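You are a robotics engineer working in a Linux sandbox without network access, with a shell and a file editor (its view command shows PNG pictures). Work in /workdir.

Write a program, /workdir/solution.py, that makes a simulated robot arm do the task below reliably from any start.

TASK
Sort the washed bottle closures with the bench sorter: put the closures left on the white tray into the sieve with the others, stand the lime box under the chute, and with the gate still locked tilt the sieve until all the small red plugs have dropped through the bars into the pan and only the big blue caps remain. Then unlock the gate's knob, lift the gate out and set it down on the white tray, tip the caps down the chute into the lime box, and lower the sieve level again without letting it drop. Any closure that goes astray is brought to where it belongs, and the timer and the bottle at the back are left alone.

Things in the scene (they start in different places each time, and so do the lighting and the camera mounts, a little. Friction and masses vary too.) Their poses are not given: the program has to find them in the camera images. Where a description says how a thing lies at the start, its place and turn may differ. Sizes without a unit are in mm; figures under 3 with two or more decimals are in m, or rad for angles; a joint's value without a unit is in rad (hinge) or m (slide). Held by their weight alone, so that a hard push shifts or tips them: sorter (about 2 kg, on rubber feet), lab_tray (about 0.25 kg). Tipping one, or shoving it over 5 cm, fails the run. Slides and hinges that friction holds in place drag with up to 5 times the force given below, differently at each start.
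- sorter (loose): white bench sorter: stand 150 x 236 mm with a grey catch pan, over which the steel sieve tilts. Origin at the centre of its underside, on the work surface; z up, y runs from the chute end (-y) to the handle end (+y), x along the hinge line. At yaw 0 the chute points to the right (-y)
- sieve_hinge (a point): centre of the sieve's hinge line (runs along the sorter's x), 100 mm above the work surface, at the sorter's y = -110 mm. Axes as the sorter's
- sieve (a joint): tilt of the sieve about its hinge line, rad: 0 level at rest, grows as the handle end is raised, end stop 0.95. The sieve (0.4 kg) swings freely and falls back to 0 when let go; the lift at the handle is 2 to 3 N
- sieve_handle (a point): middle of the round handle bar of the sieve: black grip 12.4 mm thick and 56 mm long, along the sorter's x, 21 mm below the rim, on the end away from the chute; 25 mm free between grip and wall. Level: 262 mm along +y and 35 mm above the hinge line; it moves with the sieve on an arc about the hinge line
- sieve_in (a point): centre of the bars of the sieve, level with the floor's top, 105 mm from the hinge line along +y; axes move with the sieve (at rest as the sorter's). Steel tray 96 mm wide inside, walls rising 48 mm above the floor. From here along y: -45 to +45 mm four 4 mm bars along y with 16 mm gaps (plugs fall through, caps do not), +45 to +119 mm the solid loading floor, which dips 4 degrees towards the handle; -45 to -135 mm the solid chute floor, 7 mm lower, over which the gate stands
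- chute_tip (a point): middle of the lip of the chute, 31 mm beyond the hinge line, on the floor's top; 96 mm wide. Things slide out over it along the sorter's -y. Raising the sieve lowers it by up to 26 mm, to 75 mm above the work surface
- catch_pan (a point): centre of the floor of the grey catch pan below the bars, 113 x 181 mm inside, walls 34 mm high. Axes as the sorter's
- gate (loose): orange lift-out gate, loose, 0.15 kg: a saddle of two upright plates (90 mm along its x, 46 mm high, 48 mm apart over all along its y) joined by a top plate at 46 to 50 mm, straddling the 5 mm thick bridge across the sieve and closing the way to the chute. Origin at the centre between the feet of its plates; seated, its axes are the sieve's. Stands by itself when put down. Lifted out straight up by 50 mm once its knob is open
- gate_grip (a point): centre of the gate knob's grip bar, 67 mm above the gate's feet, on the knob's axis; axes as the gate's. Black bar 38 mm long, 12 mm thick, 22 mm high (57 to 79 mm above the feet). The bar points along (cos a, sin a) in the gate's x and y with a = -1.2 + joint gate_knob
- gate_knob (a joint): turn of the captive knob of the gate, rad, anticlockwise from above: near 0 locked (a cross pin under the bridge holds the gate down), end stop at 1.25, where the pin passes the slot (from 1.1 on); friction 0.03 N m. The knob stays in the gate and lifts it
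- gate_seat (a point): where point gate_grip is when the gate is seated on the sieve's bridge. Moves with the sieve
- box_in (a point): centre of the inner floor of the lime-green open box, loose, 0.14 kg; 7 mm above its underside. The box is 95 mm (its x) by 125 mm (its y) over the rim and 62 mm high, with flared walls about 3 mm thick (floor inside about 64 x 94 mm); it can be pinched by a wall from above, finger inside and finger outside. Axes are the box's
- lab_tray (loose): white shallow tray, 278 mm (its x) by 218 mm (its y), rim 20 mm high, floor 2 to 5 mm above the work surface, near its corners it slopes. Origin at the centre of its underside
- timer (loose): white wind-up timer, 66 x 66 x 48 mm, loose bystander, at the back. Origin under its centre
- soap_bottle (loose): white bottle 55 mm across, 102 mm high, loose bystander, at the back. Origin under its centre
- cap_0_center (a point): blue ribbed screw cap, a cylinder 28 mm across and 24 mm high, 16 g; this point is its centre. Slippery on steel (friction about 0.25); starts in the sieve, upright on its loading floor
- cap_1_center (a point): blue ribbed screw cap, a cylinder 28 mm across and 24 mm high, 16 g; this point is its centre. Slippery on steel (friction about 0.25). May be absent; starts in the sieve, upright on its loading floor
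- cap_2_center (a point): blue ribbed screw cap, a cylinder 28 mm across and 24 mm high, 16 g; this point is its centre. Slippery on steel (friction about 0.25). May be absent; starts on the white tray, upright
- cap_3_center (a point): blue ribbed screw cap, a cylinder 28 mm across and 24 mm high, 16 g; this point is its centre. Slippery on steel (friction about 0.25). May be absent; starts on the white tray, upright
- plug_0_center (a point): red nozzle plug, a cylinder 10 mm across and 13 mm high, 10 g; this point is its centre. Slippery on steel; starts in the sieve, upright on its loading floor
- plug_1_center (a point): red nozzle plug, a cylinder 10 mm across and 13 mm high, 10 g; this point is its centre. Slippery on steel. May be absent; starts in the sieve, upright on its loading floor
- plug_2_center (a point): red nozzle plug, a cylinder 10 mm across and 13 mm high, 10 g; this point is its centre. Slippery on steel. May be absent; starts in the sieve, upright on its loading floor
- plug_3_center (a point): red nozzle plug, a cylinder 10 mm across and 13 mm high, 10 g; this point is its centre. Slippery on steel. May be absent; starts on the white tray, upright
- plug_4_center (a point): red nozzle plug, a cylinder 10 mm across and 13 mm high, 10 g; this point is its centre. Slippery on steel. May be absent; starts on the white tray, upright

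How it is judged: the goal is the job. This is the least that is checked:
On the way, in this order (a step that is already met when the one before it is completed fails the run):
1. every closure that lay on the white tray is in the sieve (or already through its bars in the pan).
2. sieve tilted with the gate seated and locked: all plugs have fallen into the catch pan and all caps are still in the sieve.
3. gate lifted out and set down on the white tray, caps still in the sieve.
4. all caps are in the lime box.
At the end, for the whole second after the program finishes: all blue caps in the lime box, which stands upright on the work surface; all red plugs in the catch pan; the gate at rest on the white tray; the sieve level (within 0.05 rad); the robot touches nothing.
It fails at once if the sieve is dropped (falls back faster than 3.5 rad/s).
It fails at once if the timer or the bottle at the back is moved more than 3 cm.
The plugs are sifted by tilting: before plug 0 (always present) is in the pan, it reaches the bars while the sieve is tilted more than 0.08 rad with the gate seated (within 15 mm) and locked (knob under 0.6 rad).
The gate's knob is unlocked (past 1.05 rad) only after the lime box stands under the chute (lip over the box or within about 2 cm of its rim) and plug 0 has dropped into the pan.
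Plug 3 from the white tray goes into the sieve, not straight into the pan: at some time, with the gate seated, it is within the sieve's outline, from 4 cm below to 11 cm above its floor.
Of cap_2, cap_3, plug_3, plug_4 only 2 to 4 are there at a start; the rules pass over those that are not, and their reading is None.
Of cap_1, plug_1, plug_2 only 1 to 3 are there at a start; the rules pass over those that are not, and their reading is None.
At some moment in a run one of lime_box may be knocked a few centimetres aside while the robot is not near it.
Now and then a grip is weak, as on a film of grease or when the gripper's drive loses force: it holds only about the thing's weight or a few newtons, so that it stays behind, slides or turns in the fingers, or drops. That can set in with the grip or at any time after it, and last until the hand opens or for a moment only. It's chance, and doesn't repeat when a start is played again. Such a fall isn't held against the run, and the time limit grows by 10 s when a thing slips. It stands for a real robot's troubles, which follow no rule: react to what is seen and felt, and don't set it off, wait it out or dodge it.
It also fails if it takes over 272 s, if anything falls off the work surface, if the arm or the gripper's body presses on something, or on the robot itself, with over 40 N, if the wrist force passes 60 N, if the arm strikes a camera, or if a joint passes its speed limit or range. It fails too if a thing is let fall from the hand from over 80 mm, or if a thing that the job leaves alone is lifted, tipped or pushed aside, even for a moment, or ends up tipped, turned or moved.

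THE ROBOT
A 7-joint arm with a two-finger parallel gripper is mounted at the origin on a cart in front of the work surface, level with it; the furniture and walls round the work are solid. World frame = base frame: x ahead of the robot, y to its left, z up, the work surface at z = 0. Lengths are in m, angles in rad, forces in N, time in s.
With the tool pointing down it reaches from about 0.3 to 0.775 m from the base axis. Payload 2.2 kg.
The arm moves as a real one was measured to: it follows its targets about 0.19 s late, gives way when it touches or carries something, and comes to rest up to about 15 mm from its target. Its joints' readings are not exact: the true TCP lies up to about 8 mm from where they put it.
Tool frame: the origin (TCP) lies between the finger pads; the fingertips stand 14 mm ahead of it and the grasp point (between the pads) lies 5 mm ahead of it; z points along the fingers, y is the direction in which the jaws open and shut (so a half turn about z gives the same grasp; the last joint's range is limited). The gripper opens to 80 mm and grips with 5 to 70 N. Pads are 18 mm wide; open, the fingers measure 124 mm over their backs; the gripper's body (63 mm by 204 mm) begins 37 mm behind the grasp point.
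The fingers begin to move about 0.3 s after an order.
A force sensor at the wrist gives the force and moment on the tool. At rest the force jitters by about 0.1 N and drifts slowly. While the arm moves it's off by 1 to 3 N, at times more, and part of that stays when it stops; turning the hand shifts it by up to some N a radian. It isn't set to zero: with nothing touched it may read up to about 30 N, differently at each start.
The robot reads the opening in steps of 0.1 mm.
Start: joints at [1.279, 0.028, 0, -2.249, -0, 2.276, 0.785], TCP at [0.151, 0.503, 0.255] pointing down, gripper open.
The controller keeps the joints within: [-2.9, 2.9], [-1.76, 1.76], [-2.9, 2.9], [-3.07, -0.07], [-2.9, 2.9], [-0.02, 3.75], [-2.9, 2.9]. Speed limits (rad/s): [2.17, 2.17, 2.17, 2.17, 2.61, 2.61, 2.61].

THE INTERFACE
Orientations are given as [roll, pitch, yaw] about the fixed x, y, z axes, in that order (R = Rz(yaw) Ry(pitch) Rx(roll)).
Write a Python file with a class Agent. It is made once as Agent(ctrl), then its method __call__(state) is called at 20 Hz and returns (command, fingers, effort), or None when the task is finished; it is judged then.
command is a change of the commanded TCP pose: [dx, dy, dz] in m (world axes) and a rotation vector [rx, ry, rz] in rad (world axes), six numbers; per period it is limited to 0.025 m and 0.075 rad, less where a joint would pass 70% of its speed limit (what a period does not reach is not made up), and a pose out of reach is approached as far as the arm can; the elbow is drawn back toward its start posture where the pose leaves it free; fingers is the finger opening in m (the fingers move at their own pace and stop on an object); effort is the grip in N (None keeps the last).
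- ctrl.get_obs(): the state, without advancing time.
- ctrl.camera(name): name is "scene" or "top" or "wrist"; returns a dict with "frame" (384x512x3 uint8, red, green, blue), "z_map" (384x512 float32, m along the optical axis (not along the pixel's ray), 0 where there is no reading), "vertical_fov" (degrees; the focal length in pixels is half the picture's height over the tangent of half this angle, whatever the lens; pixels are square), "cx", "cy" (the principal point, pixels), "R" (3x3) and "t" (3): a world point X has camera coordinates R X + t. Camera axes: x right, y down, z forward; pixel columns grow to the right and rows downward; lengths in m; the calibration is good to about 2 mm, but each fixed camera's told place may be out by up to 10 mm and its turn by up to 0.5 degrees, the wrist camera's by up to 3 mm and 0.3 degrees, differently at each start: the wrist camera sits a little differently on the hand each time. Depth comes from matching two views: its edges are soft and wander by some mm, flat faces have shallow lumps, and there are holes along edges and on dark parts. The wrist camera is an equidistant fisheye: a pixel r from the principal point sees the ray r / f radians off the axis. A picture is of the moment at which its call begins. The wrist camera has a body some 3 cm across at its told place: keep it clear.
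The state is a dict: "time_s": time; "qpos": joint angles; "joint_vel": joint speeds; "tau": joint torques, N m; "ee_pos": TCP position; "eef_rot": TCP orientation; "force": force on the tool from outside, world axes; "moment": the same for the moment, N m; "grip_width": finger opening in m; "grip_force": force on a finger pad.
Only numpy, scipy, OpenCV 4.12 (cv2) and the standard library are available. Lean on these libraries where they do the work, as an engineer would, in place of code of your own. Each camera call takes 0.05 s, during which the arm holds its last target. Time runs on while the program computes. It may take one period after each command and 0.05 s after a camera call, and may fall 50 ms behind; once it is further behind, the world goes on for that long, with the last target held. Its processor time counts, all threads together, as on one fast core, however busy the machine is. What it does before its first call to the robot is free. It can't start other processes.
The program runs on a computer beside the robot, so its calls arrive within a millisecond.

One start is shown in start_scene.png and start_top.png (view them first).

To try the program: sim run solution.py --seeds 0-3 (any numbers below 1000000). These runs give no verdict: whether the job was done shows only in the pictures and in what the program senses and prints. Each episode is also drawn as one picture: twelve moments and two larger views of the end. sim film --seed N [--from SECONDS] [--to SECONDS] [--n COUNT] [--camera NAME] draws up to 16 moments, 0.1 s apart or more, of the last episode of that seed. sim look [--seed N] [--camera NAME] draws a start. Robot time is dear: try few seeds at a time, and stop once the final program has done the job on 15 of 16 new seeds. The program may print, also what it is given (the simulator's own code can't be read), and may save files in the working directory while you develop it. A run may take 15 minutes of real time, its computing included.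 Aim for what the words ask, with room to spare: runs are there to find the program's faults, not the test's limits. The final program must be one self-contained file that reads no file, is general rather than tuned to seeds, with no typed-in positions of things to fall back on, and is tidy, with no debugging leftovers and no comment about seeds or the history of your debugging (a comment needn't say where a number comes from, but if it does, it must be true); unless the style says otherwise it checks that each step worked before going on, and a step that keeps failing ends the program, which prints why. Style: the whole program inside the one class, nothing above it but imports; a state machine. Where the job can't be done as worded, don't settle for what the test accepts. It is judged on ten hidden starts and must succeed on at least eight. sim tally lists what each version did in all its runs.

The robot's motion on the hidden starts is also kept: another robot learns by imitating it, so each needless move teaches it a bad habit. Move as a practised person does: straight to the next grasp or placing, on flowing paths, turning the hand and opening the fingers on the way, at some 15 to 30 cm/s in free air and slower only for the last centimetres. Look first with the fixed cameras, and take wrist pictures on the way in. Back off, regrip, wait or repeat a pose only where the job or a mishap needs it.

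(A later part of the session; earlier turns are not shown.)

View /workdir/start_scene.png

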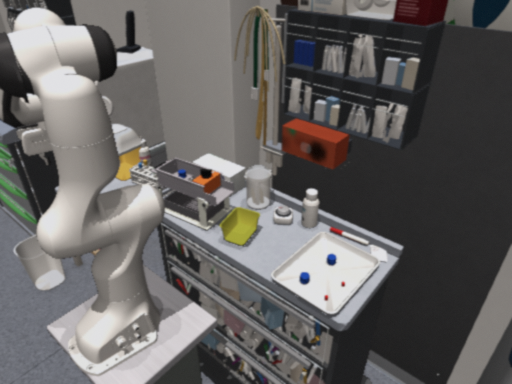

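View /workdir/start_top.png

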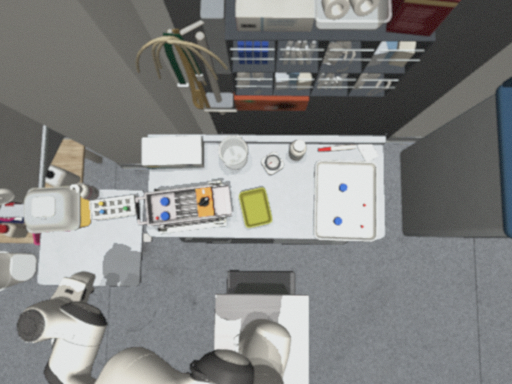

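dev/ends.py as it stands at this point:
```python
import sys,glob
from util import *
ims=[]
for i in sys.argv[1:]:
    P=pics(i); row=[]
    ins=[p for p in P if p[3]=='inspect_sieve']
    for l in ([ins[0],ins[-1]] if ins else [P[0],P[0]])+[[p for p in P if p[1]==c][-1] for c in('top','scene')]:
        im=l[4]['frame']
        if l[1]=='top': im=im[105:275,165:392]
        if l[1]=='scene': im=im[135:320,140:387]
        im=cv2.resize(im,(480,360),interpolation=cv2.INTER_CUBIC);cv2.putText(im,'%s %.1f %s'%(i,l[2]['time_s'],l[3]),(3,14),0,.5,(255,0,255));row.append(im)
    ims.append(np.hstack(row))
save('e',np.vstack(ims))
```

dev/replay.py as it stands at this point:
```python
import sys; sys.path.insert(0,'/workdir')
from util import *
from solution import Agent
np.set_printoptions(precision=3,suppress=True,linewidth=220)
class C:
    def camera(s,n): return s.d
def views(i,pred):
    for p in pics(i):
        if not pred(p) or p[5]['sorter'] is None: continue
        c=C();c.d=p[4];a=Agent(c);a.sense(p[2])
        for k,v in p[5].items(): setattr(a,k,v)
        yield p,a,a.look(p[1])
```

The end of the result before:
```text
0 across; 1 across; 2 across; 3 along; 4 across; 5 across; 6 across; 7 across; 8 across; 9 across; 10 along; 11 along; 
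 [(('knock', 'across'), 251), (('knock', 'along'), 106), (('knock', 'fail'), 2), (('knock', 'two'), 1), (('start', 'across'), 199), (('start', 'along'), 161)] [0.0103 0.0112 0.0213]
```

```bash
cd /workdir; cat > dev/go.sh <<'E'
#!/bin/bash
cd /workdir; sim run ${2:-dev/run.py} --seeds $1 | grep -v "drawn\|printed:" | sed 's/peaks (forces.*limit)://' | tee dev/last.txt
cd dev; python3 ends.py $(grep LOG last.txt | awk '{print $2}')
E
chmod +x dev/go.sh; rm -r data/266*; dev/go.sh 8-11
```

View /workdir/pics/e.png

```text
seed 8: ran (75.27 s, 0.07 s of it while the program computed)
   {'wrist_N': 7.76, 'joint_speed': 0.54}
    LOG 27477_1951
    Done: the sieve is empty and level, the gate is on the tray, and no closure is seen astray.
    survey@0.0 pick_closure@2.5 place_closure@5.8 pick_closure@10.3 place_closure@14.6 pick_closure@19.6 place_closure@24.1 pick_closure@28.6 place_closure@33.0 grip_box@37.8 place_box@41.3 grip_handle@44.5 sift@48.2 lower_sieve@51.0 inspect_sieve@53.3 grip_gate@54.5 unlock@56.8 lift_gate@58.3 set_gate_down@59.3 grip_handle@62.7 pour@67.3 lower_sieve@69.9 inspect_sieve@72.2 finish@73.1
seed 9: ran (85.58 s, 0.07 s of it while the program computed)
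   {'wrist_N': 10.41, 'joint_speed': 0.69}
    LOG 27477_1954
    46.5 s, grip_handle: the box has moved from under the chute
    Done: the sieve is empty and level, the gate is on the tray, and no closure is seen astray.
    survey@0.0 pick_closure@2.5 place_closure@6.0 pick_closure@10.4 place_closure@14.6 pick_closure@18.9 place_closure@23.4 pick_closure@28.3 place_closure@33.0 grip_box@37.8 place_box@41.4 grip_handle@44.8 recover@46.5 grip_box@48.5 place_box@52.4 grip_handle@54.9 sift@58.7 lower_sieve@61.5 inspect_sieve@63.7 grip_gate@64.9 unlock@67.3 lift_gate@68.7 set_gate_down@69.7 grip_handle@73.0 pour@77.6 lower_sieve@80.3 inspect_sieve@82.5 finish@83.4
seed 10: ran (23.62 s, 0.07 s of it while the program computed)
   {'wrist_N': 4.89, 'joint_speed': 0.7}
    LOG 27477_1955
    22.1 s, grip_box: the hand met something
    22.1 s, recover: the hand met something
    22.2 s, recover: the hand met something
    22.3 s, recover: the hand met something
    22.3 s, recover: the hand met something
    Stopped: recover keeps failing (the hand met something).
    survey@0.0 pick_closure@2.5 place_closure@6.3 pick_closure@10.8 place_closure@15.5 grip_box@20.4 recover@22.1 recover@22.1 recover@22.2 recover@22.3
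seed 11: ran (28.67 s, 0.12 s of it while the program computed)
   {'wrist_N': 8.51, 'joint_speed': 0.34}
    LOG 27477_1957
    18.9 s, place_closure: the fingers landed on something
    21.6 s, place_closure: the fingers landed on something
    24.5 s, place_closure: the fingers landed on something
    27.4 s, place_closure: the fingers landed on something
    Stopped: place_closure keeps failing (the fingers landed on something).
    survey@0.0 pick_closure@2.6 place_closure@6.0 pick_closure@10.4 place_closure@15.0 recover@18.9 place_closure@19.7 recover@21.6 place_closure@22.5 recover@24.5 place_closure@25.4 give_up@27.4
4 run
```

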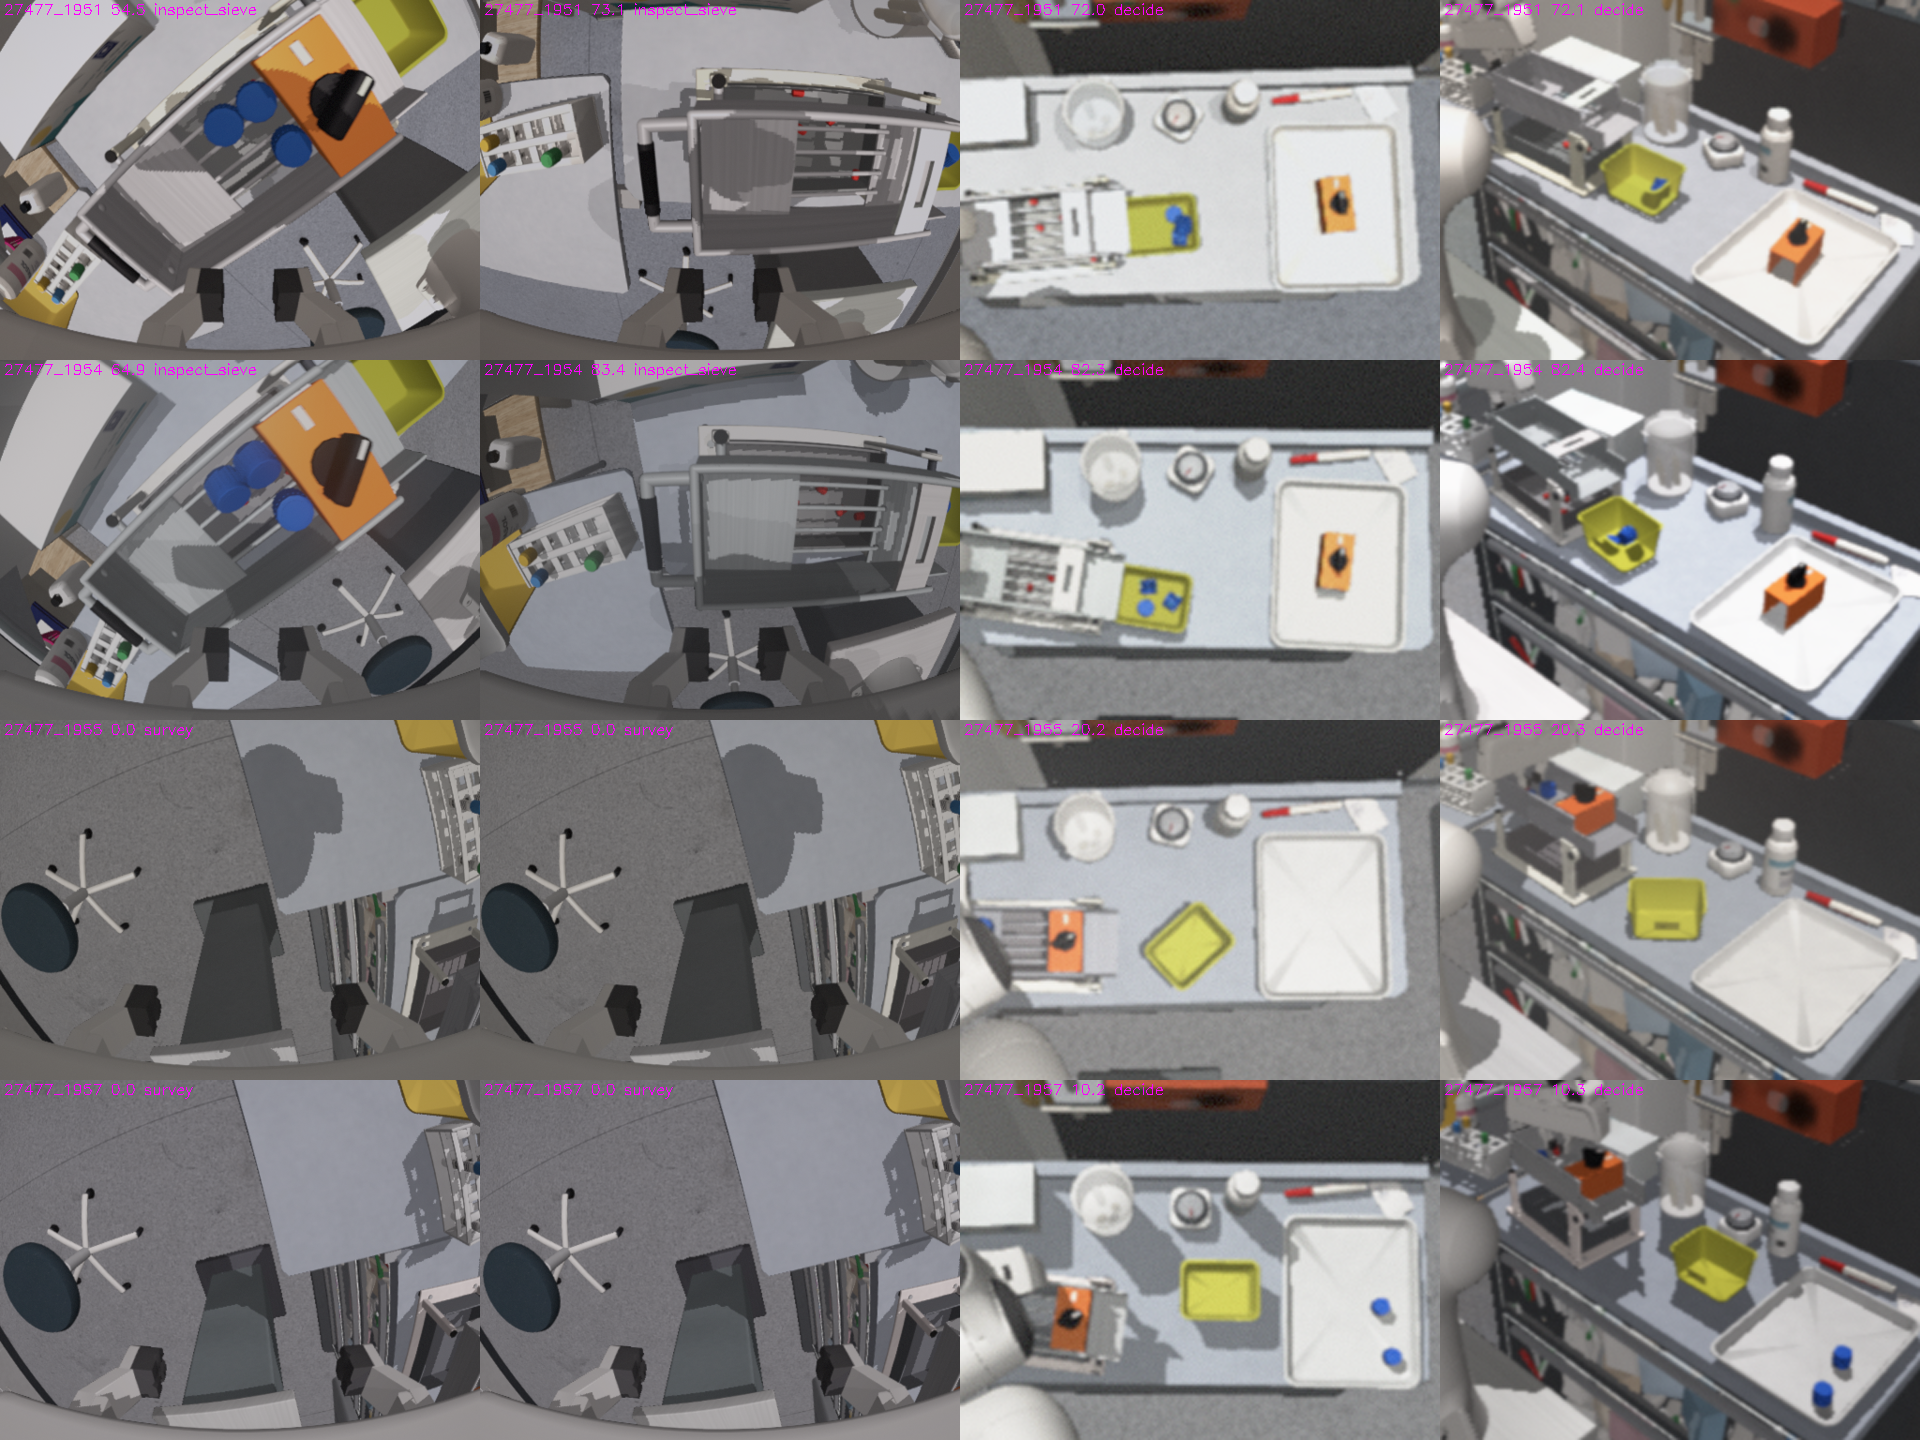

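```bash
cd /workdir/dev; python3 - <<'E'
from replay import *
from scipy.spatial.transform import Rotation as Ro
import glob
for f in sorted(glob.glob('../data/log_2[67]*.pkl')):
    L=loadall(f)
    if len(L)<200: continue
    F=np.array([l['st']['force'] for l in L]);R=Ro.from_euler('xyz',[l['st']['eef_rot'] for l in L]);H=np.array([l['hand'] for l in L])
    m=np.array([l['st']['grip_force']<1 for l in L]);M=R.as_matrix()[m]
    def fit(A): A=A.reshape(-1,A.shape[-1]);x=np.linalg.lstsq(A,F[m].ravel(),rcond=None)[0];return x,(A@x-F[m].ravel()).std()
    I=np.broadcast_to(np.eye(3),M.shape)
    print(f[-14:],'tool %.1f world %.1f both %.1f'%(fit(M)[1],fit(I.copy())[1],fit(np.concatenate([M,I],2))[1]),fit(np.concatenate([M,I],2))[0].round(1))
L=loadall('../data/log_27477_1957.pkl')
for l in L:
    if 17.8<l['st']['time_s']<19.1: a=Agent(None);print('%.2f'%l['st']['time_s'],a.pose_in(l['sorter'],l['hand'])*[1e3,1e3,1e3,1,1,1],a.pose_in(l['sorter'],l['aim'])[:3]*1e3,l['F'].round(1),l['st']['moment'].round(2))
sheet('27477_1957',t0=7,t1=22,sc=.9,n=12)
plog('27477_1955')
E
```

View /workdir/pics/w.png

View /workdir/pics/p.png

```text
26230_1532.pkl tool 2.0 world 1.2 both 0.8 [ -0.3   1.9  -1.6  -2.3  -3.5 -18.2]
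26230_1533.pkl tool 3.7 world 1.7 both 0.8 [-3.2 -2.5 -3.2 -9.9  1.3 -7.3]
26230_1534.pkl tool 2.2 world 1.2 both 0.8 [ 1.6  0.7 -1.2  4.2 -1.4 -0.8]
26230_1538.pkl tool 6.7 world 1.8 both 0.8 [  2.8  -2.1  -7.1   3.8 -16.9  -9.7]
26612_1749.pkl tool 2.2 world 1.1 both 0.8 [ 1.5  0.7 -1.   4.3 -1.4 -0.7]
26911_1794.pkl tool 4.7 world 1.9 both 0.8 [ 5.1  0.6  0.9 -8.2 10.8  2.7]
26911_1795.pkl tool 5.4 world 1.6 both 0.8 [  2.1   2.   -3.1   0.5 -12.3  -1.9]
26912_1796.pkl tool 1.8 world 1.8 both 0.7 [ -6.2  -1.8 -20.8   3.5   6.2 -11.2]
26912_1797.pkl tool 4.0 world 1.9 both 0.7 [  0.    3.4  -1.9  -9.3  -3.2 -10.7]
27477_1951.pkl tool 2.3 world 2.5 both 0.8 [-6.  -2.1 -3.1  3.6  6.   6.6]
27477_1954.pkl tool 3.7 world 1.7 both 0.8 [  0.    3.4  -1.8  -9.4  -3.3 -10.6]
27477_1955.pkl tool 6.1 world 1.1 both 0.8 [ -0.   -2.3 -10.4   6.2  19.3   1. ]
27477_1957.pkl tool 3.3 world 1.1 both 0.8 [ -2.6   0.3 -11.7  -8.5   8.1 -18.5]
17.82 [ 14.463 132.134 209.632   0.417   0.004   0.005] [ 18.    180.    170.588] [ 1.3 -1.3  0.8] [-0.09 -0.    0.14]
17.87 [ 13.874 142.113 206.04    0.416   0.001   0.007] [ 18.    180.    167.588] [ 1.  -1.7  1. ] [-0.05 -0.02  0.13]
17.92 [ 13.067 151.953 201.855   0.416  -0.002   0.01 ] [ 18.    180.    164.588] [-0.3 -1.2  0.8] [ 0.   -0.03  0.13]
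17.97 [ 12.047 160.727 197.108   0.416  -0.005   0.014] [ 18.    180.    161.588] [-0.9  0.1  0.1] [ 0.06 -0.03  0.12]
18.02 [ 11.12  167.906 192.003   0.417  -0.008   0.018] [ 18. 180. 160.] [-0.5 -0.1 -0.9] [0.07 0.01 0.13]
18.07 [ 12.37  171.823 186.124   0.418  -0.008   0.02 ] [ 18.    180.    156.251] [-0.3  0.1 -1.5] [0.09 0.01 0.13]
18.17 [ 13.871 176.653 176.07    0.418  -0.007   0.021] [ 18.    180.    151.251] [ 0.2  0.1 -0.3] [ 0.06 -0.03  0.13]
18.22 [ 15.07  176.785 171.814   0.417  -0.007   0.022] [ 18.    180.    148.751] [ 0.2  0.1 -0.8] [ 0.   -0.01  0.12]
18.27 [ 16.493 176.218 168.357   0.416  -0.007   0.021] [ 18.    180.    146.251] [ 0.4  0.  -1. ] [-0.02 -0.03  0.13]
18.32 [ 17.991 175.362 165.371   0.415  -0.006   0.02 ] [ 18.    180.    143.751] [ 0.4 -0.6 -0.5] [-0.05 -0.05  0.12]
18.37 [ 19.31  174.664 162.721   0.414  -0.005   0.018] [ 18.    180.    141.251] [ 0.6 -0.9 -0.4] [-0.09 -0.03  0.14]
18.42 [ 20.253 174.389 160.35    0.414  -0.005   0.016] [ 18.    180.    138.751] [ 0.7 -1.4 -0.3] [-0.06 -0.04  0.14]
18.47 [ 20.736 174.642 158.185   0.414  -0.004   0.014] [ 18.    180.    136.251] [ 0.5 -1.4 -0.6] [-0.09 -0.04  0.13]
18.52 [ 20.783 175.397 156.137   0.415  -0.004   0.012] [ 18. 180. 136.] [ 0.4 -1.2 -0.4] [-0.08 -0.02  0.14]
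18.57 [ 20.496 176.55  154.143   0.415  -0.003   0.011] [ 18. 180. 136.] [ 0.4 -1.1  0.2] [-0.07 -0.01  0.11]
18.62 [ 20.012 177.897 152.118   0.416  -0.003   0.009] [ 18. 180. 136.] [ 0.2 -0.6  0.2] [-0.05 -0.01  0.14]
18.67 [ 19.477 179.242 150.027   0.417  -0.002   0.008] [ 18. 180. 136.] [ 0.3 -0.4 -0. ] [-0.04  0.02  0.12]
18.72 [ 19.002 180.408 147.852   0.418  -0.002   0.007] [ 18. 180. 136.] [ 0.5 -0.4 -0. ] [-0.03  0.02  0.13]
18.77 [ 18.683 181.261 145.628   0.418  -0.002   0.006] [ 18. 180. 136.] [ 0.2 -0.3  0.3] [-0.01  0.01  0.13]
18.82 [ 18.956 181.825 144.091   0.419  -0.001   0.004] [ 18. 180. 136.] [-0.3 -0.9  5.3] [-0.3   0.36  0.14]
18.87 [ 19.635 182.081 144.255   0.419   0.      0.   ] [ 19.638 182.08  150.105] [-0.2 -1.1  7.6] [-0.04  0.19  0.14]
18.92 [ 19.989 182.123 144.262   0.419   0.     -0.001] [ 19.64  182.079 155.955] [ 0.1  0.3 -0.3] [0.   0.19 0.13]
18.97 [ 20.206 182.121 144.241   0.419   0.     -0.003] [ 19.642 182.077 161.805] [-0.2  0.5 -0.2] [0.05 0.2  0.13]
19.02 [ 20.38  182.365 144.417   0.419  -0.     -0.004] [ 19.645 182.076 167.655] [-0.   0.5 -1.7] [-0.05  0.09  0.13]
19.07 [ 20.482 182.503 144.496   0.419  -0.001  -0.004] [ 19.647 182.074 173.505] [ 0.3  0.3 -3.5] [-0.05  0.07  0.13]
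```

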